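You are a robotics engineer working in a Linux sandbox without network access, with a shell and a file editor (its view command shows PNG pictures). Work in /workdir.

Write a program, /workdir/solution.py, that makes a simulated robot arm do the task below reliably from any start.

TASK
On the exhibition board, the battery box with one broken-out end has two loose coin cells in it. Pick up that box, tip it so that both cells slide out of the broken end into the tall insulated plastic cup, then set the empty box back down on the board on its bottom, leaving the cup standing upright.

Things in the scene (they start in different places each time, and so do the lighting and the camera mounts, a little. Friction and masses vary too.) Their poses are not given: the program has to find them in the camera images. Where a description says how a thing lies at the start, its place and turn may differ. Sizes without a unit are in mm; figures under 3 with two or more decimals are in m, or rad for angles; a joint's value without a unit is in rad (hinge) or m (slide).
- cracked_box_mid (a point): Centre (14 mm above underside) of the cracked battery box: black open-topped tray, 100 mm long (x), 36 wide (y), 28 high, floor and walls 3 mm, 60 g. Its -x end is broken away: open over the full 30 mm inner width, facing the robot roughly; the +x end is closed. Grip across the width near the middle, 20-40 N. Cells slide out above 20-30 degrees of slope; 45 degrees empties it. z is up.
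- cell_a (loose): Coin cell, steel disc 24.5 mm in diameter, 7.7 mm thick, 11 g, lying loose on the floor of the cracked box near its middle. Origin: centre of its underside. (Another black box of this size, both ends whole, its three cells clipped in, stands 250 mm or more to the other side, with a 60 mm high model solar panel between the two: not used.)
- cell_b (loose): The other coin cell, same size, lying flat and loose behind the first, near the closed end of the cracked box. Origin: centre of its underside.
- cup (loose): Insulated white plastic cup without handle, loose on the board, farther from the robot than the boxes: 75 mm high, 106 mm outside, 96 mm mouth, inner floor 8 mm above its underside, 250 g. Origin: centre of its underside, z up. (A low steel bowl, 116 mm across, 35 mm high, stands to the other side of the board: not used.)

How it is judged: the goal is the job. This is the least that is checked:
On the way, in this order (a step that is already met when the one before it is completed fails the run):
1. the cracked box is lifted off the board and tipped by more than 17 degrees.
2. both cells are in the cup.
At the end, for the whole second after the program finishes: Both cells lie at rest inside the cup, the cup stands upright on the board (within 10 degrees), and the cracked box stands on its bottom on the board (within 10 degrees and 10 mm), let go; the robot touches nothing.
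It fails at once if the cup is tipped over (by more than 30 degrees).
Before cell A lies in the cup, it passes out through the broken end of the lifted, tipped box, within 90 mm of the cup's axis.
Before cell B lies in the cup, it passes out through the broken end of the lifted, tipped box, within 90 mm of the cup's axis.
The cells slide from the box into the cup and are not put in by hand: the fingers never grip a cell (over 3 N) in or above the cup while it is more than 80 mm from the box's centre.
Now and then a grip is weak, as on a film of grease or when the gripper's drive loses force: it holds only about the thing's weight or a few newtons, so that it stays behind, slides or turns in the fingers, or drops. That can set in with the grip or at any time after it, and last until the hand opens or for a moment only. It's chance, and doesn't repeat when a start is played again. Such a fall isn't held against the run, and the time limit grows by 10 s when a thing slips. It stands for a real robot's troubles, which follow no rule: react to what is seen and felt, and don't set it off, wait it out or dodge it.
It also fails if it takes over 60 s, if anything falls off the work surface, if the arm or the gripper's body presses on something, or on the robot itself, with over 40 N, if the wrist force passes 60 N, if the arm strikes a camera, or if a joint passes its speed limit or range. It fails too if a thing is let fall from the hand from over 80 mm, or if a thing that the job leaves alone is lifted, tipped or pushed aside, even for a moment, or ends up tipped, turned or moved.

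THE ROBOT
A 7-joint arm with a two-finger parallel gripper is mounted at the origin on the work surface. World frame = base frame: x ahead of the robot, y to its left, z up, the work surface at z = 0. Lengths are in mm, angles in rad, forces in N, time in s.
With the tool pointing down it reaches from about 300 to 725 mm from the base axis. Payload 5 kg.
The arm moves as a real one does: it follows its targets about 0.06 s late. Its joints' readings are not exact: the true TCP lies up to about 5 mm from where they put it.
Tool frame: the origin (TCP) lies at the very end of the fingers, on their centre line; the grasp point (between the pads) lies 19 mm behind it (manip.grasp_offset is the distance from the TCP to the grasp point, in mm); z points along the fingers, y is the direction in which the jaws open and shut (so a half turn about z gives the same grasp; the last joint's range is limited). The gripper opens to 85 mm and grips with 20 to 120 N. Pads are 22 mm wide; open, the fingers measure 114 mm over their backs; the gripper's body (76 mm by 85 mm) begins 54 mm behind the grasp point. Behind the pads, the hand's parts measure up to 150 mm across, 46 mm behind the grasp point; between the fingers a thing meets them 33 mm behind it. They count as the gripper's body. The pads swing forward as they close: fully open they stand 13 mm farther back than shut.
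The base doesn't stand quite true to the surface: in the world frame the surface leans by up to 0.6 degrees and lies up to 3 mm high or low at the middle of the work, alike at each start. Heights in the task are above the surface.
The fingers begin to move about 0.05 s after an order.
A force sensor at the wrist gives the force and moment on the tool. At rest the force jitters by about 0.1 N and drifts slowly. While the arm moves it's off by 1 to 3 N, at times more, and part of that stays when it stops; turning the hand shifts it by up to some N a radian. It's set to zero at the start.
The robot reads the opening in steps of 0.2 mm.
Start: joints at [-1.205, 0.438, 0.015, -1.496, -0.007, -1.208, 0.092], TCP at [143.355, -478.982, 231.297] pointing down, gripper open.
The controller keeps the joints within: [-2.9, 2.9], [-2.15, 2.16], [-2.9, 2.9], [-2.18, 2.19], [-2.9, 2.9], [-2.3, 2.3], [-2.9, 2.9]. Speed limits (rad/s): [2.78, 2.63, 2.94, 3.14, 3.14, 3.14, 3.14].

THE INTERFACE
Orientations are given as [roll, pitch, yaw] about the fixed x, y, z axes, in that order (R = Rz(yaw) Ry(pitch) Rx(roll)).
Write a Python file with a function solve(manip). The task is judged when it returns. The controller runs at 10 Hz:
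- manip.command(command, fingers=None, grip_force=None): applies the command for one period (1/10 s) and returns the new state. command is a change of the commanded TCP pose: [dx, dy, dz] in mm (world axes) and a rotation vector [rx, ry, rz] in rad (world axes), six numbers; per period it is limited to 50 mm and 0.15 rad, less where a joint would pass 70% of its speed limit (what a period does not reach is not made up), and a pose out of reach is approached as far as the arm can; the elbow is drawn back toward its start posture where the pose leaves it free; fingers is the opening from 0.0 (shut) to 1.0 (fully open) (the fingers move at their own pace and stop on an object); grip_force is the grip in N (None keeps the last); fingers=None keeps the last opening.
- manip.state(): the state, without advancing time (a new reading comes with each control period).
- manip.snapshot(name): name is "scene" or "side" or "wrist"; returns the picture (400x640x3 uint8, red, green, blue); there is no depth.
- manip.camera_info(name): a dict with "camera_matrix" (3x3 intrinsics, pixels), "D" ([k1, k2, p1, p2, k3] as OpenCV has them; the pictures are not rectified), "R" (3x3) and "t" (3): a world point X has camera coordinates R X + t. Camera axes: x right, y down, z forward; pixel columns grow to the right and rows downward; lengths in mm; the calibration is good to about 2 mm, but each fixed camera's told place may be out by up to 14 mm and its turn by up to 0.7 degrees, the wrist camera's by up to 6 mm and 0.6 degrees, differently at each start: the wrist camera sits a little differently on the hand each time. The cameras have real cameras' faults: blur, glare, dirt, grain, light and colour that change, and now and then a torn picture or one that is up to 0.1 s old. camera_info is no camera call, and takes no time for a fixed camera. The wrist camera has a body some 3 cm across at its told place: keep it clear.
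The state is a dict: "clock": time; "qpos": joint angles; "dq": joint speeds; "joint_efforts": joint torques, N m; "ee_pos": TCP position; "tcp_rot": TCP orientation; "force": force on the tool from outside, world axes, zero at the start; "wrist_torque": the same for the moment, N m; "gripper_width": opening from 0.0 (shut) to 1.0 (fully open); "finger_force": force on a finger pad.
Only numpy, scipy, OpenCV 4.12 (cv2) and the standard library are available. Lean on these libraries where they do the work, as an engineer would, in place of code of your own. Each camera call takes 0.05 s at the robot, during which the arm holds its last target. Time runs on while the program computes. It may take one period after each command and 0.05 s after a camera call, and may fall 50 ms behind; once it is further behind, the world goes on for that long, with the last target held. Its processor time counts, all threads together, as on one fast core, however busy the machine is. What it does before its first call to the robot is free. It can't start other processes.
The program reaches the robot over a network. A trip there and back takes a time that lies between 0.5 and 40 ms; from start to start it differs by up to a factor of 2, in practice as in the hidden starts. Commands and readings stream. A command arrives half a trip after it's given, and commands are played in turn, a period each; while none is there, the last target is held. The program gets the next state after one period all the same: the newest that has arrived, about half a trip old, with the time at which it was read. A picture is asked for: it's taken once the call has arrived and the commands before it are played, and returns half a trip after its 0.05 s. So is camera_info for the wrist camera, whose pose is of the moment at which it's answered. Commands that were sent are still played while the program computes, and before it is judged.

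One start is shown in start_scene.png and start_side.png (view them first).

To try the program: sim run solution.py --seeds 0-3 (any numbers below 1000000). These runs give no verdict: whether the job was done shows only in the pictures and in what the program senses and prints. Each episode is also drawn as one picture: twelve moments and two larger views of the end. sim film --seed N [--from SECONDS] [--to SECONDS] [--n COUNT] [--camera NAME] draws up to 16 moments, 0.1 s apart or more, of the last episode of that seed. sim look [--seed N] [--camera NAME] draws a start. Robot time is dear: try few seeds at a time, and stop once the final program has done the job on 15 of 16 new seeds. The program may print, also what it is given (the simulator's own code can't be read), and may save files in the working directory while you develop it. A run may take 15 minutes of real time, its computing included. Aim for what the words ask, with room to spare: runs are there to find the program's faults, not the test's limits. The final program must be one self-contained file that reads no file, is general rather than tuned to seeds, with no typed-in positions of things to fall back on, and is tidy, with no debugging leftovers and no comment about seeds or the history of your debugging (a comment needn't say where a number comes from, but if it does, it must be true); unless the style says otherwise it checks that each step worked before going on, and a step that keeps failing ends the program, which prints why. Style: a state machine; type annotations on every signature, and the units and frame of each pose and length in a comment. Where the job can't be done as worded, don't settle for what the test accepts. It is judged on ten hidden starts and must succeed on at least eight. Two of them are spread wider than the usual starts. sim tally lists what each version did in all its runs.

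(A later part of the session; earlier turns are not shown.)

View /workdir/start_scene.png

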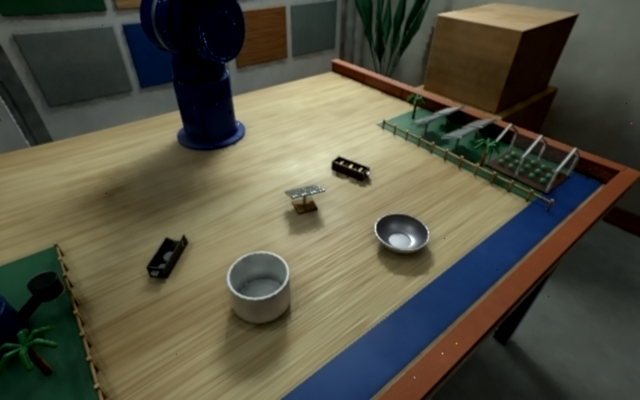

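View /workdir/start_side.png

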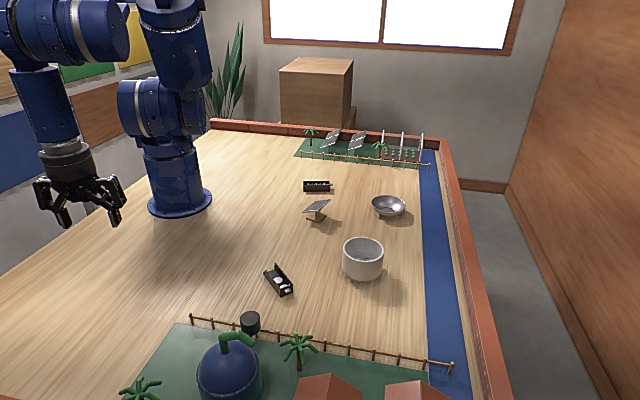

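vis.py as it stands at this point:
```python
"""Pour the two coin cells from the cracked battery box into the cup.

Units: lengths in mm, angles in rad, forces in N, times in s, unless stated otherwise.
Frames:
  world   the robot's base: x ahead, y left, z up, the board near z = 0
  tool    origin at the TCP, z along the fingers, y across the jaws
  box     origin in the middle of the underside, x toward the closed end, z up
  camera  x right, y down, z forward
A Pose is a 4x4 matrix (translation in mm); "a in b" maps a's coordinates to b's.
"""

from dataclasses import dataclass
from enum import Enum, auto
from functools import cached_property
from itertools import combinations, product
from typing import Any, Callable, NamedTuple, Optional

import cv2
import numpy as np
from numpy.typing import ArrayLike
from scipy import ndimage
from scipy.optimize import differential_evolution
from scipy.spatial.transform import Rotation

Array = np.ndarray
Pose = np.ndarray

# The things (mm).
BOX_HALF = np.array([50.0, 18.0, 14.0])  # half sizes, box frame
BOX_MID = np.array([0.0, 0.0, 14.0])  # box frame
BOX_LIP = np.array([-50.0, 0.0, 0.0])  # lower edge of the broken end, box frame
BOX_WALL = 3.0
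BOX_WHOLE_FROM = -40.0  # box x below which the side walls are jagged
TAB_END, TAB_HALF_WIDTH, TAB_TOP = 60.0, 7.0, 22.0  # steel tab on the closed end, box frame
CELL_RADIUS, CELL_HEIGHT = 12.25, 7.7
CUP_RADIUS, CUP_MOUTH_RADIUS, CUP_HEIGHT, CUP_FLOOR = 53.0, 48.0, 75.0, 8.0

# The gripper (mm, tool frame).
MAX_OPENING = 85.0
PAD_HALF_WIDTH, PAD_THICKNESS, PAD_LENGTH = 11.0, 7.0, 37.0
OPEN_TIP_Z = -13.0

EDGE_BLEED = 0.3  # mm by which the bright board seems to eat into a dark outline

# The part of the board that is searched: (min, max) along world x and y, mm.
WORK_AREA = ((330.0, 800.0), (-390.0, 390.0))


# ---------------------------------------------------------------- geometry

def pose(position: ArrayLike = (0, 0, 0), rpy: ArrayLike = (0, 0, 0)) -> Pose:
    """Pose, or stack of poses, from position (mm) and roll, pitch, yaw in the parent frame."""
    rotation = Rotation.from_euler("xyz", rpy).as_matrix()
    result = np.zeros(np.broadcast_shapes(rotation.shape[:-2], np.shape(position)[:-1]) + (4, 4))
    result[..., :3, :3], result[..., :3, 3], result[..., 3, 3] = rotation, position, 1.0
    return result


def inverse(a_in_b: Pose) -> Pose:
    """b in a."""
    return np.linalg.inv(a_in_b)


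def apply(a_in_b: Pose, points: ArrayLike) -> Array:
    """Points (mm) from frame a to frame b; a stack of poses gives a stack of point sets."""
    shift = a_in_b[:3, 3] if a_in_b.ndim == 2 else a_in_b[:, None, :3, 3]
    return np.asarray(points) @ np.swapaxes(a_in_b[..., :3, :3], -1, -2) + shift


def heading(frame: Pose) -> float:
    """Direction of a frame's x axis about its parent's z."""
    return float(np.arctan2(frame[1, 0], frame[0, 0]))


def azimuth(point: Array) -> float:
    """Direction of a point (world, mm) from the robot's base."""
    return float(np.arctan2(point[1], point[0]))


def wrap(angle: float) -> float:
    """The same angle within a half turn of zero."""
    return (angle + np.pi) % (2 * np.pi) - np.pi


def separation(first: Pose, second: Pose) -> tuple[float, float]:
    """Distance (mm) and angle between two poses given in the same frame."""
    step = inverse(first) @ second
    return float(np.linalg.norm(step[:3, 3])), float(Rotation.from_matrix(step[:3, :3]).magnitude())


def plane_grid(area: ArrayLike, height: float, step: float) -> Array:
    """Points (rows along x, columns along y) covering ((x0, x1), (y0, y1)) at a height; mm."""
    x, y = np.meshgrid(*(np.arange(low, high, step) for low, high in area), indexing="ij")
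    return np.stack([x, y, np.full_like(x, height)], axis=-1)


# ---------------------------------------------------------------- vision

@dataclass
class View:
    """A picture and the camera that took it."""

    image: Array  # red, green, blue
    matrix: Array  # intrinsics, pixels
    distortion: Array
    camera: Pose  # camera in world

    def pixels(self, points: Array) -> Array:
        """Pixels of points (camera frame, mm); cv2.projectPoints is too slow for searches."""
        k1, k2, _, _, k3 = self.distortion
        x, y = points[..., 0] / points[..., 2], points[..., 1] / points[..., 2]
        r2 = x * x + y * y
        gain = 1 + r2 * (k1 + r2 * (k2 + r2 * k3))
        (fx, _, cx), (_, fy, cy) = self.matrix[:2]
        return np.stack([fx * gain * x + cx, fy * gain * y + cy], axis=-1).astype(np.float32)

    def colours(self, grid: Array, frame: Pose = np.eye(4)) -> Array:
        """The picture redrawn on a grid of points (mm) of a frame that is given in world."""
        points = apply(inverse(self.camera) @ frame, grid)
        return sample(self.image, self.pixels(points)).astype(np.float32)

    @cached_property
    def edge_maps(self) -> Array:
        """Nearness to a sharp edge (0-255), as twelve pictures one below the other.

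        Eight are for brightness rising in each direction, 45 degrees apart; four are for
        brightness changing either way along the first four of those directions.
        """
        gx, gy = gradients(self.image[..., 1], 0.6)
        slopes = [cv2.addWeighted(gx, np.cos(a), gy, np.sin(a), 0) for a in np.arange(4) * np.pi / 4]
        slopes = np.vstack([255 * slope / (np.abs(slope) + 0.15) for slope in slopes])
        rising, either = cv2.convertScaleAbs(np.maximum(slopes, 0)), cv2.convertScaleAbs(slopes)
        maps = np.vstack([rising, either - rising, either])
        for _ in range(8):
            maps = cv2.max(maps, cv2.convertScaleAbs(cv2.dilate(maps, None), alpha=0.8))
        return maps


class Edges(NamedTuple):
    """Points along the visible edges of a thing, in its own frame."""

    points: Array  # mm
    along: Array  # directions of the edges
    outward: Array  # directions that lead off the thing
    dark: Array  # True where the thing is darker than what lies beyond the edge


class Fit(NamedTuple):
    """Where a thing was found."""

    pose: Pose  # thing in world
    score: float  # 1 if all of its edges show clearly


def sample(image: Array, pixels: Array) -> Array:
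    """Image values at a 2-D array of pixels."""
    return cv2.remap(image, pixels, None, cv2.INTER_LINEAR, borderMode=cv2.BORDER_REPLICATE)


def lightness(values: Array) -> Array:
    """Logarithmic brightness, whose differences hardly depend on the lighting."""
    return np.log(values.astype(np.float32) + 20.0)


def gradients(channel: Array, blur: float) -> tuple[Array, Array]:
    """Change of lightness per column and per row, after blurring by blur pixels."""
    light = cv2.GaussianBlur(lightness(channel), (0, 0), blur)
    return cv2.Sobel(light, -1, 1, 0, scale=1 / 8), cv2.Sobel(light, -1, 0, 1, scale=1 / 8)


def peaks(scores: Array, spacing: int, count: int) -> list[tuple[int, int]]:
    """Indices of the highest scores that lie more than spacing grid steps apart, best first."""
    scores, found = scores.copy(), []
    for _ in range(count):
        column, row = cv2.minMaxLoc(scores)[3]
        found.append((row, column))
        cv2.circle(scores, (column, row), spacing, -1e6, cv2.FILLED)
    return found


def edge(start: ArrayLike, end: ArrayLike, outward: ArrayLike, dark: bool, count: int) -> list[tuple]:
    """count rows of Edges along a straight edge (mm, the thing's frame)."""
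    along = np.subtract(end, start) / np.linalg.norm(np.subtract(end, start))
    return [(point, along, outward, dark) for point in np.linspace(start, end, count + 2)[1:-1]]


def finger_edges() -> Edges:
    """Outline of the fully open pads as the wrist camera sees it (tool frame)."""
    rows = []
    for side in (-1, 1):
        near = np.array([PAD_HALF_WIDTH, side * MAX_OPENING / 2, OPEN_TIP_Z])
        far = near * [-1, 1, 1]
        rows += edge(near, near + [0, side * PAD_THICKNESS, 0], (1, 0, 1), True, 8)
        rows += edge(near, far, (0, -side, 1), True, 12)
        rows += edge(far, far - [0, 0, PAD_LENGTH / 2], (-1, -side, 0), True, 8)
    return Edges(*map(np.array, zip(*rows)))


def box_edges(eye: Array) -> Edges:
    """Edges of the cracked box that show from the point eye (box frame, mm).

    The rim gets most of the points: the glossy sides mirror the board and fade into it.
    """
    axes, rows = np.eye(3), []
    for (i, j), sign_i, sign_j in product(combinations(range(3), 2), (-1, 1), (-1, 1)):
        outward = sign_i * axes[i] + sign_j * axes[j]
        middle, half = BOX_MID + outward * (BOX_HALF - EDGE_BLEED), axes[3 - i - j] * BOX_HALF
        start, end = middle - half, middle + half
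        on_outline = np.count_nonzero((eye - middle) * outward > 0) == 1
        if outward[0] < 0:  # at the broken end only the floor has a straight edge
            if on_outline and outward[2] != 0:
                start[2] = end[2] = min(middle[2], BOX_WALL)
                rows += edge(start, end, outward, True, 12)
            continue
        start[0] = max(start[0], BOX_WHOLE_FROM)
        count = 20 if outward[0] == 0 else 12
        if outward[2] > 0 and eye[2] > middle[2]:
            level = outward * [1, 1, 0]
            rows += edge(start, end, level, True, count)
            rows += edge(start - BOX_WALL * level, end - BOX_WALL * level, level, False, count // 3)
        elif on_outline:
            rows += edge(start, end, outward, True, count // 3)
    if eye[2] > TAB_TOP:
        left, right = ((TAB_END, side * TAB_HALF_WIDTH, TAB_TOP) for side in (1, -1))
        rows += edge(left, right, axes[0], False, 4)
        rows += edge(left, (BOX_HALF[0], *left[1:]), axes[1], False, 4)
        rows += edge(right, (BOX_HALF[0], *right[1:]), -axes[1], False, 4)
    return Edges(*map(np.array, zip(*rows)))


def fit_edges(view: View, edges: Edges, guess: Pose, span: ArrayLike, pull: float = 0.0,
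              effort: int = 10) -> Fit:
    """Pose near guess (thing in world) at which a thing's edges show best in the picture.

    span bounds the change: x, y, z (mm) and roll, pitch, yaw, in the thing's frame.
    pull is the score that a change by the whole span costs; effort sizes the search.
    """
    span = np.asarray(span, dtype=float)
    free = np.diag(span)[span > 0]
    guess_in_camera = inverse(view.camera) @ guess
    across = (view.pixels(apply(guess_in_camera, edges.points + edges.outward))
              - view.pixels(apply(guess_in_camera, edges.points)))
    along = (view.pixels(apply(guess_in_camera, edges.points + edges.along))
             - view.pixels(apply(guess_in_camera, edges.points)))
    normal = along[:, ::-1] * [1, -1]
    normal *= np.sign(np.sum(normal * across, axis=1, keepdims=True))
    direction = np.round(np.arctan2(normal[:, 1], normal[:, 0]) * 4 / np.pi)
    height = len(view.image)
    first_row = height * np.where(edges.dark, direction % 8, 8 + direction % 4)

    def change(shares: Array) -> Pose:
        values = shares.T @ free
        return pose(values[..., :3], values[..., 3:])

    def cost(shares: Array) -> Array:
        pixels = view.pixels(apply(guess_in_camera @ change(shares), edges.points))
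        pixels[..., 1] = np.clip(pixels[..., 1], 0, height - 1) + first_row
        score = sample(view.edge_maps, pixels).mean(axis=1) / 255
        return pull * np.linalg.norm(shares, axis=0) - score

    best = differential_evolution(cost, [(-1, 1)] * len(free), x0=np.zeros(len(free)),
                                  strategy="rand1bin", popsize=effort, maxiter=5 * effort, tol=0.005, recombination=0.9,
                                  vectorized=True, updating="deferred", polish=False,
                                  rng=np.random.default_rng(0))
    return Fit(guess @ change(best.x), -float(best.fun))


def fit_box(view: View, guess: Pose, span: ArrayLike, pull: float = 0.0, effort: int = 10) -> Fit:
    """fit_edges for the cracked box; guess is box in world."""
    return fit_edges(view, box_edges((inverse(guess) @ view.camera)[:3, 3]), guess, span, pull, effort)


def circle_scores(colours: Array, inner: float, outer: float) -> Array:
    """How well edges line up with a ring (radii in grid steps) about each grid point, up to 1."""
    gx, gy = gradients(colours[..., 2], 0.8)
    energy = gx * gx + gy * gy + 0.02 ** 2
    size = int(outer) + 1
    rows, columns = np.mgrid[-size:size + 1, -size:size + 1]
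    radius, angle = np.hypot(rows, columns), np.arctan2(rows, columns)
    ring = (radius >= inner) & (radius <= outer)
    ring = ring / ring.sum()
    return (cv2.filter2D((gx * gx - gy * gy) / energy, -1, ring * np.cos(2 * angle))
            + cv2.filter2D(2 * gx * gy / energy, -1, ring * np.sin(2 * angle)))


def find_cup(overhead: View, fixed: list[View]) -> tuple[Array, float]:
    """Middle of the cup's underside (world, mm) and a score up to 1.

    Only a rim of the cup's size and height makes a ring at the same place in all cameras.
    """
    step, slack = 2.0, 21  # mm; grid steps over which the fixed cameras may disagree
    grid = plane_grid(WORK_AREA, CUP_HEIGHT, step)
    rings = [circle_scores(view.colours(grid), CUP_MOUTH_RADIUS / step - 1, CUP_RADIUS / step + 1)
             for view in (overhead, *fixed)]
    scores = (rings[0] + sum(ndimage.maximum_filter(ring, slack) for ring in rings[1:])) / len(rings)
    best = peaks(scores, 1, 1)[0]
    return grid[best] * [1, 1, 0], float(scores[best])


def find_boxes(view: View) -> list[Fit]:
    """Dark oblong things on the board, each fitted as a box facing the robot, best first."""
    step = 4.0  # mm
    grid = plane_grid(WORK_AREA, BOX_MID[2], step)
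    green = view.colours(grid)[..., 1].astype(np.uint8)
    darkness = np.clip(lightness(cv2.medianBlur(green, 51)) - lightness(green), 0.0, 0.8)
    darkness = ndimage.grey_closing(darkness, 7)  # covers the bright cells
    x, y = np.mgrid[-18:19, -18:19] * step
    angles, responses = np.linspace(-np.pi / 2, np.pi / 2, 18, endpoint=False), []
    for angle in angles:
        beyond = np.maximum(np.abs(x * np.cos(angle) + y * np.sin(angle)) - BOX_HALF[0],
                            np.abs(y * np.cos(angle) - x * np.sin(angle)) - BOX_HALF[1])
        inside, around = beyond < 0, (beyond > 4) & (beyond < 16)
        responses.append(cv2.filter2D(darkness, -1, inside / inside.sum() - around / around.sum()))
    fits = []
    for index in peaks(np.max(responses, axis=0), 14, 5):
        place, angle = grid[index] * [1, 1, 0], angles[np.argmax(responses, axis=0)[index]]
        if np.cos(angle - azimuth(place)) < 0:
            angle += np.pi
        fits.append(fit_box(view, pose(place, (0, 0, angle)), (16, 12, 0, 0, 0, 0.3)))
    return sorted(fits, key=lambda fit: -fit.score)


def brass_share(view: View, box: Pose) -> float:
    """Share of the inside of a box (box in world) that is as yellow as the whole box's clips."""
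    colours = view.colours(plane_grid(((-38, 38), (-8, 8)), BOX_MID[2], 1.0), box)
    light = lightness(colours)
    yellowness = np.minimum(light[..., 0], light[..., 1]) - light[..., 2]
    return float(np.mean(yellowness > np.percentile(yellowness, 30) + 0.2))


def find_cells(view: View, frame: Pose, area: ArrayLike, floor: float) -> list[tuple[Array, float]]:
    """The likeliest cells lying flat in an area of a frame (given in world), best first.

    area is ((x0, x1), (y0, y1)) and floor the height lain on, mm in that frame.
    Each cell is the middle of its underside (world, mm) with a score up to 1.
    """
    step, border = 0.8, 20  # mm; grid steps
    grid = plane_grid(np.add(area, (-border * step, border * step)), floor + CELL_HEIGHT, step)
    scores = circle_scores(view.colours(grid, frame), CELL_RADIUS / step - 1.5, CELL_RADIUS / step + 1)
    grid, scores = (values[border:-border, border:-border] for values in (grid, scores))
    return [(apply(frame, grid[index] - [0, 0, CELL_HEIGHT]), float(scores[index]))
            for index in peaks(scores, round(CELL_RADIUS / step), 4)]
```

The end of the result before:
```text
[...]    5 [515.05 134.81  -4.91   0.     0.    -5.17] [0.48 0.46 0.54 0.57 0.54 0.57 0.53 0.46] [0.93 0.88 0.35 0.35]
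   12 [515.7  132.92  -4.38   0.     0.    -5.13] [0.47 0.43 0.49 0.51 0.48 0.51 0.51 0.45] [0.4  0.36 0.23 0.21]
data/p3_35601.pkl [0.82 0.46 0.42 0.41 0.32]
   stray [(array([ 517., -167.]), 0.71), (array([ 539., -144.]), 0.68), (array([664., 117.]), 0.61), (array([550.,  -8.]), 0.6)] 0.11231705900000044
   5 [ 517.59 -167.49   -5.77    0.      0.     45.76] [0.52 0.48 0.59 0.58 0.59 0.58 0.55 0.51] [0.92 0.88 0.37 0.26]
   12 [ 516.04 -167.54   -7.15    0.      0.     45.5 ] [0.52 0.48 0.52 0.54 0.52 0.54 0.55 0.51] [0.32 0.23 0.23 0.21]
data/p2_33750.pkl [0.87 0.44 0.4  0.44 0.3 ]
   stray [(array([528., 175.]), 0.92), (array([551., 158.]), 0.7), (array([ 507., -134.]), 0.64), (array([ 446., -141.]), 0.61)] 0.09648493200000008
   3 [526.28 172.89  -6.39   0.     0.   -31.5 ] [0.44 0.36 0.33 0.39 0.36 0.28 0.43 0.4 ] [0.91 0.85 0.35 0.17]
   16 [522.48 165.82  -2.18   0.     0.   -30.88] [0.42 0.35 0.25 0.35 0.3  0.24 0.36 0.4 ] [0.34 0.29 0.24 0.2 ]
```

```bash
cd /workdir; python3 - <<'E'
s=open('vis.py').read()
s=s.replace('((330.0, 800.0), (-390.0, 390.0))','((350.0, 800.0), (-390.0, 390.0))')
s=s.replace('''        if np.cos(angle - azimuth(place)) < 0:
            angle += np.pi
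''','')
s=s.replace('''each fitted as a box facing the robot, best first."""''','''each fitted as a box whose broken end faces the robot."""''').replace('    return sorted(fits, key=lambda fit: -fit.score)','    return fits')
s+='''

def cell_scores(view: View, box: Pose) -> Array:
    """Scores of the likeliest cells on the floor of a box (box in world), best first."""
    return np.array([score for _, score in find_cells(view, box, ((-50, 38), (-4, 4)), BOX_WALL)])


def count_cells(view: View, box: Pose) -> int:
    """Number of cells seen in a box (box in world)."""
    return int(np.count_nonzero(cell_scores(view, box) > MIN_CELL_SCORE))
'''
s=s.replace('''# The part of the board''','''# Least scores at which a thing counts as seen, and the most brass the cracked box may show.
MIN_PAD_SCORE, MIN_BOX_SCORE, MIN_CUP_SCORE, MIN_CELL_SCORE = 0.35, 0.28, 0.4, 0.53
MAX_BRASS_SHARE = 0.12

# The part of the board''')
open('vis.py','w').write(s)
E
cat > ctl.py <<'E'


# ---------------------------------------------------------------- robot

PERIOD = 0.1  # s
GRIP_FORCE = 38.0  # N
TOP_SPEED, TOP_TURN_RATE = 470.0, 1.3  # mm/s, rad/s
BRISK, GENTLE = 750.0, 300.0  # peak accelerations, mm/s^2; too low to make the cells slide
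CREEP = 0.35  # mm per period while feeling for the board
TOUCH_FORCE, BUMP_FORCE = 3.0, 15.0  # N of change at the wrist


class StepFailed(Exception):
    """A step did not work; the message says why."""


class Robot:
    """Smooth, watched motion and calibrated pictures on top of the manip interface."""

    def __init__(self, manip: Any) -> None:
        self.manip = manip
        self.state = manip.state()
        self.target = self.tool  # commanded tool in world
        self.held_width: Optional[float] = None  # mm between the pads while they hold a thing
        self.correction = np.eye(4)  # true wrist camera in the told one
        self.mount = inverse(self.tool) @ self.look().camera  # wrist camera in tool

    @property
    def tool(self) -> Pose:
        """Measured tool in world."""
        return pose(self.state["ee_pos"], self.state["tcp_rot"])

    @property
    def opening(self) -> float:
        """Gap between the pads, mm."""
        return self.state["gripper_width"] * MAX_OPENING

    def look(self, name: str = "wrist") -> View:
        """Take a picture."""
        image, info = self.manip.snapshot(name), self.manip.camera_info(name)
        world_in_camera = np.eye(4)
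        world_in_camera[:3, :3], world_in_camera[:3, 3] = info["R"], info["t"]
        camera = inverse(world_in_camera) @ (self.correction if name == "wrist" else np.eye(4))
        return View(image, np.asarray(info["camera_matrix"]), np.ravel(info["D"]), camera)

    def calibrate(self) -> None:
        """Correct the wrist camera's place from where it sees the fully open pads."""
        told = self.mount @ inverse(self.correction)  # camera in tool
        view = replace(self.look(), camera=told)
        pads = fit_edges(view, finger_edges(), np.eye(4), (10, 10, 10, 0, 0, 0), effort=20)
        if pads.score < MIN_PAD_SCORE:
            raise StepFailed("the wrist camera does not show the finger pads")
        self.mount = inverse(pads.pose) @ told
        self.correction = inverse(told) @ self.mount

    def step(self, target: Pose, opening: Optional[float] = None) -> None:
        """Command a target (tool in world), and an opening (mm) if given, for one period."""
        shift = target[:3, 3] - self.target[:3, 3]
        turn = Rotation.from_matrix(target[:3, :3] @ self.target[:3, :3].T).as_rotvec()
        fingers = None if opening is None else opening / MAX_OPENING
        self.state = self.manip.command(np.r_[shift, turn], fingers=fingers, grip_force=GRIP_FORCE)
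        self.target = target

    def wait(self, seconds: float, opening: Optional[float] = None) -> None:
        """Hold still, moving the fingers to an opening (mm) if given."""
        for _ in range(round(seconds / PERIOD)):
            self.step(self.target, opening)

    def check_grip(self) -> None:
        """Fail if the fingers have closed past the thing that they held."""
        if self.held_width is not None and self.opening < self.held_width - 4:
            self.held_width = None
            raise StepFailed("the box slipped out of the fingers")

    def follow(self, path: Callable[[float], Pose], seconds: float, watch: bool = True) -> None:
        """Run along a path (tool in world, from 0 to 1) with least jerk; back off from a bump."""
        trail = [self.target] * 3  # tool in world
        forces = [self.state["force"]] * 3
        for u in np.linspace(0, 1, int(np.ceil(seconds / PERIOD)) + 1)[1:]:
            self.step(path(u ** 3 * (10 - 15 * u + 6 * u * u)))
            if watch and np.linalg.norm(self.state["force"] - forces[-3]) > BUMP_FORCE:
                for earlier in trail[:-4:-1]:
                    self.step(earlier)
                raise StepFailed("the hand or the box bumped into something")
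            self.check_grip()
            trail.append(self.target)
            forces.append(self.state["force"])

    def move(self, goal: Pose, acceleration: float = BRISK, watch: bool = True) -> None:
        """Move straight to goal (tool in world), turning the way that the last joint allows."""
        def coordinates(tool: Pose) -> Array:
            roll, pitch, yaw = Rotation.from_matrix(tool[:3, :3]).as_euler("xyz")
            ahead = azimuth(tool[:3, 3])
            return np.r_[tool[:3, 3], roll % (2 * np.pi), pitch, ahead + wrap(yaw - ahead)]

        def path(share: float) -> Pose:
            return pose(*np.split(start + share * change, 2))

        start = coordinates(self.target)
        change = coordinates(goal) - start
        length, angle = np.linalg.norm(change[:3]), np.linalg.norm(change[3:])
        sweep = max(length, 250 * angle)  # mm; a turn about the TCP swings the wrist
        self.follow(path, max(0.4, np.sqrt(5.8 * sweep / acceleration), 1.9 * length / TOP_SPEED,
                              1.9 * angle / TOP_TURN_RATE), watch)

    def arrive(self, goal: Pose, acceleration: float = BRISK) -> None:
        """Move to goal (tool in world), let the arm settle and check that it got there."""
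        for _ in range(2):
            self.move(goal, acceleration)
            self.wait(0.3)
            distance, angle = separation(self.tool, goal)
            if distance < 6 and angle < 0.03:
                return
            self.target = self.tool  # the controller has dropped a part of the motion
        raise StepFailed(f"the arm stops {distance:.0f} mm and {angle:.2f} rad short of its goal")

    def rise_to(self, height: float) -> None:
        """Raise the TCP to at least a height (world z, mm), away from whatever it presses on."""
        if self.target[2, 3] < height:
            self.move(raised(self.target, height - self.target[2, 3]), watch=False)

    def touch_down(self, travel: float) -> bool:
        """Creep down by at most travel mm; True once the wrist feels contact."""
        unloaded = self.state["force"][2]
        for _ in range(round(travel / CREEP)):
            self.step(raised(self.target, -CREEP))
            self.check_grip()
            if self.state["force"][2] > min(unloaded + TOUCH_FORCE, BUMP_FORCE):
                return True
        return False

    def close_on(self, width: float) -> None:
        """Close on a thing width mm wide, giving way upward as the pads swing forward."""
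        self.wait(0.2, width + 4)
        for _ in range(3):
            self.step(raised(self.target, 0.4), 0.0)
        self.wait(0.2)

    def release(self, opening: float) -> None:
        """Let go, opening the fingers to opening mm."""
        self.held_width = None
        self.wait(0.4, opening)

    def look_down_on(self, point: Array, yaw: float, height: float) -> View:
        """Picture from a height (world z, mm) above a point (world, mm), as far as reach allows."""
        goal = pose(rpy=(np.pi, -0.16, yaw))  # tool in world
        goal[:3, 3] = [point[0], point[1], height] - (goal @ self.mount)[:3, 3]
        wrist = apply(goal, WRIST_CENTRE)[:2]
        reach = np.linalg.norm(wrist)
        goal[:2, 3] += wrist * (np.clip(reach, *WRIST_REACH) / reach - 1)
        self.arrive(goal)
        return self.look()


# ---------------------------------------------------------------- the job

SURVEY_POSE = pose((410, 0, 380), (np.pi, -0.40, 0))  # tool in world; shows the whole work area
GRIP_POINT = np.array([4.0, 0.0, 8.0])  # TCP in box frame, mm; at the loaded box's balance point
APPROACH_OPENING = 60.0  # mm
CLEAR_HEIGHT = 110.0  # TCP world z, mm, at which the hand and the box pass over everything
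POUR_SLOPE = 0.82
LIP_SETBACK = 12.0  # mm from the cup's axis back to the lip, for the cells' flight
RIM_CLEARANCE = 15.0  # mm from the cup's rim up to the box's underside
LOWEST_LIP = 64.0  # mm above the board
MAX_FAILURES = 3  # of one state


class State(Enum):
    """The steps of the job; each is carried out by the Job method of the same name."""

    SURVEY = auto()
    INSPECT = auto()
    GRASP = auto()
    LIFT = auto()
    CARRY = auto()
    POUR = auto()
    RETURN_BOX = auto()
    SET_DOWN = auto()
    CHECK_CUP = auto()
    RECOVER = auto()
    DONE = auto()


class Job:
    """State machine: each state checks its own result and names the next, or raises StepFailed."""

    def __init__(self, manip: Any) -> None:
        self.robot = Robot(manip)
        self.cup = np.zeros(3)  # middle of the cup's underside, world, mm; set by SURVEY
        self.box = np.eye(4)  # box in world where it last stood; set by SURVEY
        self.in_hand = np.eye(4)  # box in tool as last seen; set by GRASP
        self.as_gripped = np.eye(4)  # box in tool when the fingers closed
        self.others: list[Array] = []  # places of things that are not the cracked box, world, mm
        self.handled = False  # whether the fingers have closed on the box yet

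    def run(self) -> None:
        """Go through the states until the job is done or one of them keeps failing."""
        state, failures = State.SURVEY, Counter()
        while state is not State.DONE:
            try:
                state = getattr(self, state.name.lower())()
            except StepFailed as reason:
                failures[state] += 1
                print(f"{self.robot.state['clock']:.1f} s, {state.name}: {reason}")
                if failures[state] >= MAX_FAILURES:
                    print(f"Giving up: {state.name} failed {MAX_FAILURES} times.")
                    return
                state = State.RECOVER

    def survey(self) -> State:
        """Find the cup and the cracked box from high above the board."""
        def merit(fit: Fit) -> float:
            cells = cell_scores(view, fit.pose)
            known = sum(np.linalg.norm(fit.pose[:2, 3] - other[:2]) < 25 for other in self.others)
            return fit.score + cells[1] - cells[2] - brass_share(view, fit.pose) - 0.4 * known

        self.robot.wait(PERIOD, MAX_OPENING)
        self.robot.arrive(SURVEY_POSE)
        self.robot.calibrate()
        view = self.robot.look()
        self.cup, score = find_cup(view, [self.robot.look("scene"), self.robot.look("side")])
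        if score < MIN_CUP_SCORE:
            raise StepFailed("no upright cup is seen")
        best, *rest = sorted(find_boxes(view), key=merit, reverse=True)
        self.box = best.pose
        if not self.others:
            self.others = [fit.pose[:3, 3] for fit in rest]
        return State.INSPECT

    def inspect(self) -> State:
        """Measure the standing box from close above and count the cells in it."""
        guess = pose(self.box[:3, 3] * [1, 1, 0], (0, 0, heading(self.box)))  # box in world
        view = self.robot.look_down_on(guess[:3, 3], heading(self.grip_pose()), 245)
        span = (15, 15, 9, 0, 0, 0.15)
        fits = [fit_box(view, guess @ pose(rpy=(0, 0, turn)), span, effort=20)
                for turn in ((0, np.pi) if self.handled else (0,))]
        self.box, score = max(fits, key=attrgetter("score"))
        cells = count_cells(view, self.box)
        if score < MIN_BOX_SCORE or brass_share(view, self.box) > MAX_BRASS_SHARE or not (
                cells or self.handled):
            self.others.append(self.box[:3, 3])
            raise StepFailed("the cracked box is not seen standing here")
        return State.GRASP if cells else State.CHECK_CUP

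    def grasp(self) -> State:
        """Grip the box across its width and see how it sits in the hand."""
        robot, goal = self.robot, self.grip_pose()
        robot.wait(PERIOD, APPROACH_OPENING)
        robot.move(raised(goal, 55))
        robot.arrive(goal, GENTLE)
        robot.close_on(2 * BOX_HALF[1])
        self.handled = True
        if abs(robot.opening - 2 * BOX_HALF[1]) > 4 or robot.state["finger_force"] < GRIP_FORCE / 2:
            felt = f"{robot.opening:.0f} mm and {robot.state['finger_force']:.0f} N"
            robot.release(APPROACH_OPENING)
            raise StepFailed(f"no firm grip on the box: {felt}")
        self.in_hand = inverse(goal) @ self.box
        self.as_gripped = self.in_hand = fit_box(self.hand_view(), self.in_hand, (4, 1.5, 4, 0, 0, 0)).pose
        self.box = robot.tool @ self.in_hand
        robot.held_width = robot.opening
        return State.LIFT

    def lift(self) -> State:
        """Raise the box, checking that it comes along."""
        for height in (self.robot.target[2, 3] + 20, CLEAR_HEIGHT):
            self.robot.rise_to(height)
            self.track_box()
            if self.has_slipped():
                raise StepFailed("the box slips in the fingers")
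        return State.CARRY

    def carry(self) -> State:
        """Bring the broken end over the cup."""
        self.robot.arrive(self.pour_pose(0.0))
        self.track_box()
        if self.has_slipped(distance=12, angle=0.35):
            raise StepFailed("the box has slipped too far to pour from")
        return State.POUR

    def pour(self) -> State:
        """Tip the box over the cup, bring it level again and check that it is empty."""
        def tipping(share: float) -> Pose:
            return self.pour_pose(POUR_SLOPE * share)

        def righting(share: float) -> Pose:
            return tipping(1 - share)

        if not np.allclose(self.robot.target, tipping(0), atol=2) or separation(self.robot.target, tipping(0))[1] > 0.02:
            self.robot.move(tipping(0))
        self.robot.follow(tipping, 2.8)
        self.robot.wait(0.3)
        self.robot.follow(righting, 1.6)
        if count_cells(self.track_box(), self.in_hand):
            raise StepFailed("a cell is still in the box")
        return State.RETURN_BOX

    def return_box(self) -> State:
        """Carry the box back over the place where it stood."""
        self.robot.move(raised(self.box @ inverse(self.as_gripped), CLEAR_HEIGHT))
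        return State.SET_DOWN

    def set_down(self) -> State:
        """Lower the box until the board is felt, let go and withdraw."""
        robot = self.robot
        self.track_box()
        margin = 10.0 if self.has_slipped() else 4.5  # mm above the board, where creeping starts
        robot.arrive(raised(self.rest_pose(), margin), GENTLE)
        if not robot.touch_down(margin + 10):
            raise StepFailed("the board is not felt under the box")
        robot.release(APPROACH_OPENING)
        robot.rise_to(CLEAR_HEIGHT)
        robot.wait(PERIOD, MAX_OPENING)
        return State.INSPECT

    def check_cup(self) -> State:
        """Look into the cup."""
        self.robot.rise_to(CLEAR_HEIGHT)
        view = self.robot.look_down_on(self.cup, azimuth(self.cup), 285)
        cup, score = find_cup(view, [])
        cells = find_cells(view, pose(cup), ((-42, 42), (-42, 42)), CUP_FLOOR)
        print(self.cup, cup, score, [round(c[1], 2) for c in cells])
        return State.DONE

    def recover(self) -> State:
        """After a failed step: put down a box that is still held, or else look for it afresh."""
        if self.robot.held_width is None:
            self.robot.rise_to(CLEAR_HEIGHT + 30)
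            return State.SURVEY
        if np.linalg.norm(self.robot.target[:2, 3] - self.box[:2, 3]) < 20:
            return State.SET_DOWN
        self.robot.rise_to(CLEAR_HEIGHT + 30)
        return State.RETURN_BOX

    def hand_view(self) -> View:
        """A wrist picture with the tool frame standing in for the world."""
        return replace(self.robot.look(), camera=self.robot.mount)

    def track_box(self) -> View:
        """Update how the box sits between the pads; returns the picture (tool frame)."""
        self.robot.check_grip()
        view = self.hand_view()
        self.in_hand = fit_box(view, self.in_hand, (18, 0, 18, 0, 0.7, 0), pull=0.1, effort=15).pose
        return view

    def has_slipped(self, distance: float = 3.5, angle: float = 0.06) -> bool:
        """Whether the box has moved in the hand by more than distance (mm) or angle."""
        moved, turned = separation(self.as_gripped, self.in_hand)
        return moved > distance or turned > angle

    def grip_pose(self) -> Pose:
        """Tool in world for gripping the standing box, half turned if the wrist needs that."""
        backward = abs(wrap(heading(self.box) - azimuth(self.box[:3, 3]))) > 2.1
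        return self.box @ pose(GRIP_POINT, (np.pi, 0, np.pi * backward))

    def pour_pose(self, slope: float) -> Pose:
        """Tool in world that holds the box at a slope, with its lip as low in the cup as is safe.

        The box lies nearly square to the arm, which keeps the wrist bent and within reach.
        """
        ahead = azimuth(self.cup)
        hand_yaw = ahead + np.copysign(1.4, wrap(heading(self.grip_pose()) - azimuth(self.box[:3, 3])) + azimuth(self.box[:3, 3]) - ahead)
        to_rim = np.sqrt(CUP_MOUTH_RADIUS ** 2 - BOX_HALF[1] ** 2) - LIP_SETBACK  # mm
        height = max(LOWEST_LIP, CUP_HEIGHT + RIM_CLEARANCE - to_rim * np.tan(slope))
        height += np.interp(slope, (0, 0.25), (15, 0))  # arrives and leaves with more room
        lip = (pose(self.cup + [0, 0, height], (0, 0, hand_yaw + heading(self.as_gripped)))
               @ pose((LIP_SETBACK, 0, 0), (0, -slope, 0)))
        return lip @ pose(-BOX_LIP) @ inverse(self.in_hand)

    def rest_pose(self) -> Pose:
        """Tool in world at which the held box meets the board, as level as the hand has room for."""
        if not self.has_slipped():
            return self.box @ inverse(self.as_gripped)
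        turned = Rotation.from_matrix((inverse(self.as_gripped) @ self.in_hand)[:3, :3]).as_rotvec()[1]
        slope = turned - np.clip(turned, -0.3, 0.3)
        return self.box @ pose((0, 0, BOX_HALF[0] * abs(np.sin(slope))), (0, slope, 0)) @ inverse(self.in_hand)


def solve(manip: Any) -> None:
    """Entry point."""
    Job(manip).run()
E
python3 - <<'E'
s=open('/workdir/vis.py').read()
s=s.replace('from dataclasses import dataclass','from collections import Counter\nfrom dataclasses import dataclass, replace').replace('from typing','from operator import attrgetter\nfrom typing')
s=s.replace('''def heading(''','''def raised(frame: Pose, height: float) -> Pose:
    """A frame given in world, moved up by height mm."""
    return pose((0, 0, height)) @ frame


def heading(''')
open('/workdir/vis.py','w').write(s)
E
cat > rec.py <<'E'


_solve = solve
def solve(manip):
    import pickle
    np.set_printoptions(precision=2,suppress=True,linewidth=170)
    LOG=[];PICS=[];cur=[None,0];INJ=INJECT
    key=int(abs(manip.camera_info("scene")["t"][0])*100)
    inj=[INJ]
    def six(T): return np.r_[T[:3,3],Rotation.from_matrix(T[:3,:3]).as_euler('xyz',degrees=True)]
    def wrapst(n):
        f=getattr(Job,n)
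        def g(s):
            cur[:]=[n,0]
            if VERB: print(f"   > {s.robot.state['clock']:.1f} {n} box",six(s.box),'hand',six(s.in_hand))
            return f(s)
        setattr(Job,n,g)
    for st in State:
        if st.name!='DONE': wrapst(st.name.lower())
    left=[0]
    class M:
        grasp_offset=manip.grasp_offset
        def state(s): return manip.state()
        def command(s,*a,**k):
            cur[1]+=1
            if inj[0] and cur==list(inj[0][:2]): left[0]=inj[0][2]+1; inj[0]=None
            if left[0]:
                left[0]-=1; k['fingers']=INJ[3]/85 if left[0] else 0.
            LOG.append(manip.command(*a,**k)); return LOG[-1]
        def snapshot(s,n): s.im=manip.snapshot(n); return s.im
        def camera_info(s,n):
            c=manip.camera_info(n); PICS.append((n,s.im,c,manip.state())); return c
    name=f'data/TAG_{key}.pkl'; print(name)
    try: _solve(M())
    finally: pickle.dump((LOG,PICS),open(name,'wb'))
E
cat > mk.sh <<'E'
cat vis.py ctl.py > solution.py
(cat solution.py; sed "s/TAG/$1/;s/INJECT/$2/;s/VERB/${3:-1}/" rec.py) > dbg_$1.py
E
sh mk.sh p4 None 0; sim run dbg_p4.py --seeds 5-10
```

```text
seed 5: stopped at 3.20 s: the program stopped with an error, or used up its computing time (3.2 s, 0.06 s of it while the program computed)
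  peaks (forces smoothed over 0.04 s; joint_speed as a share of its limit): {'wrist_N': 0.76, 'joint_speed': 0.31}
  printed:
    Traceback (most recent call last):
      File "/workdir/dbg_p4.py", line 775, in solve
        try: _solve(M())
             ~~~~~~^^^^^
      File "/workdir/dbg_p4.py", line 741, in solve
        Job(manip).run()
        ~~~~~~~~~~~~~~^^
      File "/workdir/dbg_p4.py", line 562, in run
        state = getattr(self, state.name.lower())()
      File "/workdir/dbg_p4.py", line 757, in g
        return f(s)
      File "/workdir/dbg_p4.py", line 594, in inspect
        view = self.robot.look_down_on(guess[:3, 3], heading(self.grip_pose()), 245)
      File "/workdir/dbg_p4.py", line 509, in look_down_on
        wrist = apply(goal, WRIST_CENTRE)[:2]
                            ^^^^^^^^^^^^
    NameError: name 'WRIST_CENTRE' is not defined
    data/p4_34585.pkl
seed 6: stopped at 3.16 s: the program stopped with an error, or used up its computing time (3.16 s)
  peaks (forces smoothed over 0.04 s; joint_speed as a share of its limit): {'wrist_N': 0.77, 'joint_speed': 0.31}
  printed:
    Traceback (most recent call last):
      File "/workdir/dbg_p4.py", line 775, in solve
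        try: _solve(M())
             ~~~~~~^^^^^
      File "/workdir/dbg_p4.py", line 741, in solve
        Job(manip).run()
        ~~~~~~~~~~~~~~^^
      File "/workdir/dbg_p4.py", line 562, in run
        state = getattr(self, state.name.lower())()
      File "/workdir/dbg_p4.py", line 757, in g
        return f(s)
      File "/workdir/dbg_p4.py", line 594, in inspect
        view = self.robot.look_down_on(guess[:3, 3], heading(self.grip_pose()), 245)
      File "/workdir/dbg_p4.py", line 509, in look_down_on
        wrist = apply(goal, WRIST_CENTRE)[:2]
                            ^^^^^^^^^^^^
    NameError: name 'WRIST_CENTRE' is not defined
    data/p4_35136.pkl
seed 7: stopped at 3.18 s: the program stopped with an error, or used up its computing time (3.18 s)
  peaks (forces smoothed over 0.04 s; joint_speed as a share of its limit): {'wrist_N': 0.76, 'joint_speed': 0.31}
  printed:
    Traceback (most recent call last):
      File "/workdir/dbg_p4.py", line 775, in solve
        try: _solve(M())
             ~~~~~~^^^^^
      File "/workdir/dbg_p4.py", line 741, in solve
        Job(manip).run()
        ~~~~~~~~~~~~~~^^
      File "/workdir/dbg_p4.py", line 562, in run
        state = getattr(self, state.name.lower())()
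      File "/workdir/dbg_p4.py", line 757, in g
        return f(s)
      File "/workdir/dbg_p4.py", line 594, in inspect
        view = self.robot.look_down_on(guess[:3, 3], heading(self.grip_pose()), 245)
      File "/workdir/dbg_p4.py", line 509, in look_down_on
        wrist = apply(goal, WRIST_CENTRE)[:2]
                            ^^^^^^^^^^^^
    NameError: name 'WRIST_CENTRE' is not defined
    data/p4_34986.pkl
seed 8: stopped at 3.19 s: the program stopped with an error, or used up its computing time (3.19 s)
  peaks (forces smoothed over 0.04 s; joint_speed as a share of its limit): {'wrist_N': 0.76, 'joint_speed': 0.31}
  printed:
    Traceback (most recent call last):
      File "/workdir/dbg_p4.py", line 775, in solve
        try: _solve(M())
             ~~~~~~^^^^^
      File "/workdir/dbg_p4.py", line 741, in solve
        Job(manip).run()
        ~~~~~~~~~~~~~~^^
      File "/workdir/dbg_p4.py", line 562, in run
        state = getattr(self, state.name.lower())()
      File "/workdir/dbg_p4.py", line 757, in g
        return f(s)
      File "/workdir/dbg_p4.py", line 594, in inspect
        view = self.robot.look_down_on(guess[:3, 3], heading(self.grip_pose()), 245)
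      File "/workdir/dbg_p4.py", line 509, in look_down_on
        wrist = apply(goal, WRIST_CENTRE)[:2]
                            ^^^^^^^^^^^^
    NameError: name 'WRIST_CENTRE' is not defined
    data/p4_31431.pkl
seed 9: stopped at 3.08 s: the program stopped with an error, or used up its computing time (3.08 s)
  peaks (forces smoothed over 0.04 s; joint_speed as a share of its limit): {'wrist_N': 0.76, 'joint_speed': 0.31}
  printed:
    Traceback (most recent call last):
      File "/workdir/dbg_p4.py", line 775, in solve
        try: _solve(M())
             ~~~~~~^^^^^
      File "/workdir/dbg_p4.py", line 741, in solve
        Job(manip).run()
        ~~~~~~~~~~~~~~^^
      File "/workdir/dbg_p4.py", line 562, in run
        state = getattr(self, state.name.lower())()
      File "/workdir/dbg_p4.py", line 757, in g
        return f(s)
      File "/workdir/dbg_p4.py", line 594, in inspect
        view = self.robot.look_down_on(guess[:3, 3], heading(self.grip_pose()), 245)
      File "/workdir/dbg_p4.py", line 509, in look_down_on
        wrist = apply(goal, WRIST_CENTRE)[:2]
                            ^^^^^^^^^^^^
    NameError: name 'WRIST_CENTRE' is not defined
    data/p4_35882.pkl
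seed 10: stopped at 3.13 s: the program stopped with an error, or used up its computing time (3.13 s)
  peaks (forces smoothed over 0.04 s; joint_speed as a share of its limit): {'wrist_N': 0.76, 'joint_speed': 0.31}
  printed:
    Traceback (most recent call last):
      File "/workdir/dbg_p4.py", line 775, in solve
        try: _solve(M())
             ~~~~~~^^^^^
      File "/workdir/dbg_p4.py", line 741, in solve
        Job(manip).run()
        ~~~~~~~~~~~~~~^^
      File "/workdir/dbg_p4.py", line 562, in run
        state = getattr(self, state.name.lower())()
      File "/workdir/dbg_p4.py", line 757, in g
        return f(s)
      File "/workdir/dbg_p4.py", line 594, in inspect
        view = self.robot.look_down_on(guess[:3, 3], heading(self.grip_pose()), 245)
      File "/workdir/dbg_p4.py", line 509, in look_down_on
        wrist = apply(goal, WRIST_CENTRE)[:2]
                            ^^^^^^^^^^^^
    NameError: name 'WRIST_CENTRE' is not defined
    data/p4_37797.pkl
seed 5 drawn, picture: /workdir/pics/film_19_5.png
seed 6 drawn, picture: /workdir/pics/film_19_6.png
seed 7 drawn, picture: /workdir/pics/film_19_7.png
seed 8 drawn, picture: /workdir/pics/film_19_8.png
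seed 9 drawn, picture: /workdir/pics/film_19_9.png
seed 10 drawn, picture: /workdir/pics/film_19_10.png
6 run
```

```bash
cd /workdir; python3 - <<'E'
s=open('ctl.py').read()
s=s.replace('''N of change at the wrist
''','''N of change at the wrist
WRIST_CENTRE = np.array([0.0, 0.0, -359.0])  # tool frame, mm
WRIST_REACH = (385.0, 700.0)  # mm from the base axis, within which the elbow has room
''')
s=s.replace("wrap(heading(self.grip_pose()) - azimuth(self.box[:3, 3])) + azimuth(self.box[:3, 3]) - ahead)","wrap(heading(self.grip_pose()) - ahead))")
s=s.replace("if not np.allclose(self.robot.target, tipping(0), atol=2) or separation(self.robot.target, tipping(0))[1] > 0.02:","if self.has_slipped():")
open('ctl.py','w').write(s)
E
cat > lint.py <<'E'
import dis,builtins,sys,types
src=open(sys.argv[1]).read();c=compile(src,'s','exec');import importlib;m=importlib.import_module(sys.argv[1][:-3])
import re
def walk(c):
    for i in dis.get_instructions(c):
        if i.opname=='LOAD_GLOBAL' and not hasattr(m,i.argval) and not hasattr(builtins,i.argval):print('UNDEFINED',i.argval);sys.exit(1)
    for k in c.co_consts:
        if isinstance(k,types.CodeType):walk(k)
walk(c)
print('unused',[n for n in vars(m) if not n.startswith('__') and len(re.findall(r'\b'+n+r'\b',src))<2],'long',[i+1 for i,l in enumerate(src.split('\n')) if len(l)>104])
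E
echo 'python3 lint.py solution.py' >> mk.sh; sh mk.sh p4 None 1 && sim run dbg_p4.py --seeds 5-6
```

```text
unused ['solve'] long [273, 621, 738]
seed 5: ran (28.84 s, 0.29 s of it while the program computed)
  peaks (forces smoothed over 0.04 s; joint_speed as a share of its limit): {'wrist_N': 17.39, 'joint_speed': 0.45}
  printed:
    data/p4_34585.pkl
       > 0.0 survey box [0. 0. 0. 0. 0. 0.] hand [0. 0. 0. 0. 0. 0.]
       > 2.8 inspect box [ 434.5  -212.91    0.      0.      0.    -24.26] hand [0. 0. 0. 0. 0. 0.]
       > 5.3 grasp box [ 434.55 -215.89   -5.1     0.      0.    -24.55] hand [0. 0. 0. 0. 0. 0.]
       > 8.3 lift box [ 434.27 -216.36   -6.09   -0.     -0.06  -24.55] hand [ -3.3    0.13   9.78 180.     0.    -0.  ]
       > 9.8 carry box [ 434.27 -216.36   -6.09   -0.     -0.06  -24.55] hand [ -3.46   0.13  10.06 180.    -0.28  -0.  ]
       > 12.0 pour box [ 434.27 -216.36   -6.09   -0.     -0.06  -24.55] hand [ -3.49   0.13   8.73 180.    -1.12  -0.  ]
       > 16.8 return_box box [ 434.27 -216.36   -6.09   -0.     -0.06  -24.55] hand [ -3.49   0.13   8.73 180.    -1.12  -0.  ]
       > 18.7 set_down box [ 434.27 -216.36   -6.09   -0.     -0.06  -24.55] hand [ -3.49   0.13   8.73 180.    -1.12  -0.  ]
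       > 23.7 inspect box [ 434.27 -216.36   -6.09   -0.     -0.06  -24.55] hand [ -3.51   0.13  10.08 180.    -0.54  -0.  ]
       > 24.7 check_cup box [ 433.31 -217.32   -5.46    0.      0.    -25.  ] hand [ -3.51   0.13  10.08 180.    -0.54  -0.  ]
    [636. 190.   0.] [640. 192.   0.] 0.7297925353050232 [0.58, 0.41, 0.3, 0.3]
seed 6: ran (28.92 s, 0.31 s of it while the program computed)
  peaks (forces smoothed over 0.04 s; joint_speed as a share of its limit): {'wrist_N': 54.39, 'joint_speed': 0.45}
  printed:
    data/p4_35136.pkl
       > 0.0 survey box [0. 0. 0. 0. 0. 0.] hand [0. 0. 0. 0. 0. 0.]
       > 2.8 inspect box [452.99 183.68   0.     0.     0.    18.  ] hand [0. 0. 0. 0. 0. 0.]
       > 5.3 grasp box [455.12 184.04  -4.32   0.     0.    17.78] hand [0. 0. 0. 0. 0. 0.]
       > 8.5 lift box [458.64 184.97  -0.99   0.05  -0.3   17.78] hand [ -1.78   0.18   6.66 180.     0.    -0.  ]
       > 10.0 carry box [458.64 184.97  -0.99   0.05  -0.3   17.78] hand [ -2.11   0.18   6.94 180.    -0.01  -0.  ]
       > 12.0 pour box [458.64 184.97  -0.99   0.05  -0.3   17.78] hand [ -2.06   0.18   7.36 180.    -0.08  -0.  ]
       > 16.8 return_box box [458.64 184.97  -0.99   0.05  -0.3   17.78] hand [ -2.21   0.18   7.51 180.    -0.22  -0.  ]
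       > 18.5 set_down box [458.64 184.97  -0.99   0.05  -0.3   17.78] hand [ -2.21   0.18   7.51 180.    -0.22  -0.  ]
       > 24.2 inspect box [458.64 184.97  -0.99   0.05  -0.3   17.78] hand [ -2.21   0.18   7.51 180.    -0.22  -0.  ]
       > 25.2 check_cup box [457.52 184.81  -3.34   0.     0.    18.02] hand [ -2.21   0.18   7.51 180.    -0.22  -0.  ]
    [604. -18.   0.] [608. -22.   0.] 0.7626477479934692 [0.68, 0.51, 0.27, 0.22]
seed 5 drawn, picture: /workdir/pics/film_21_5.png
seed 6 drawn, picture: /workdir/pics/film_21_6.png
2 run
```

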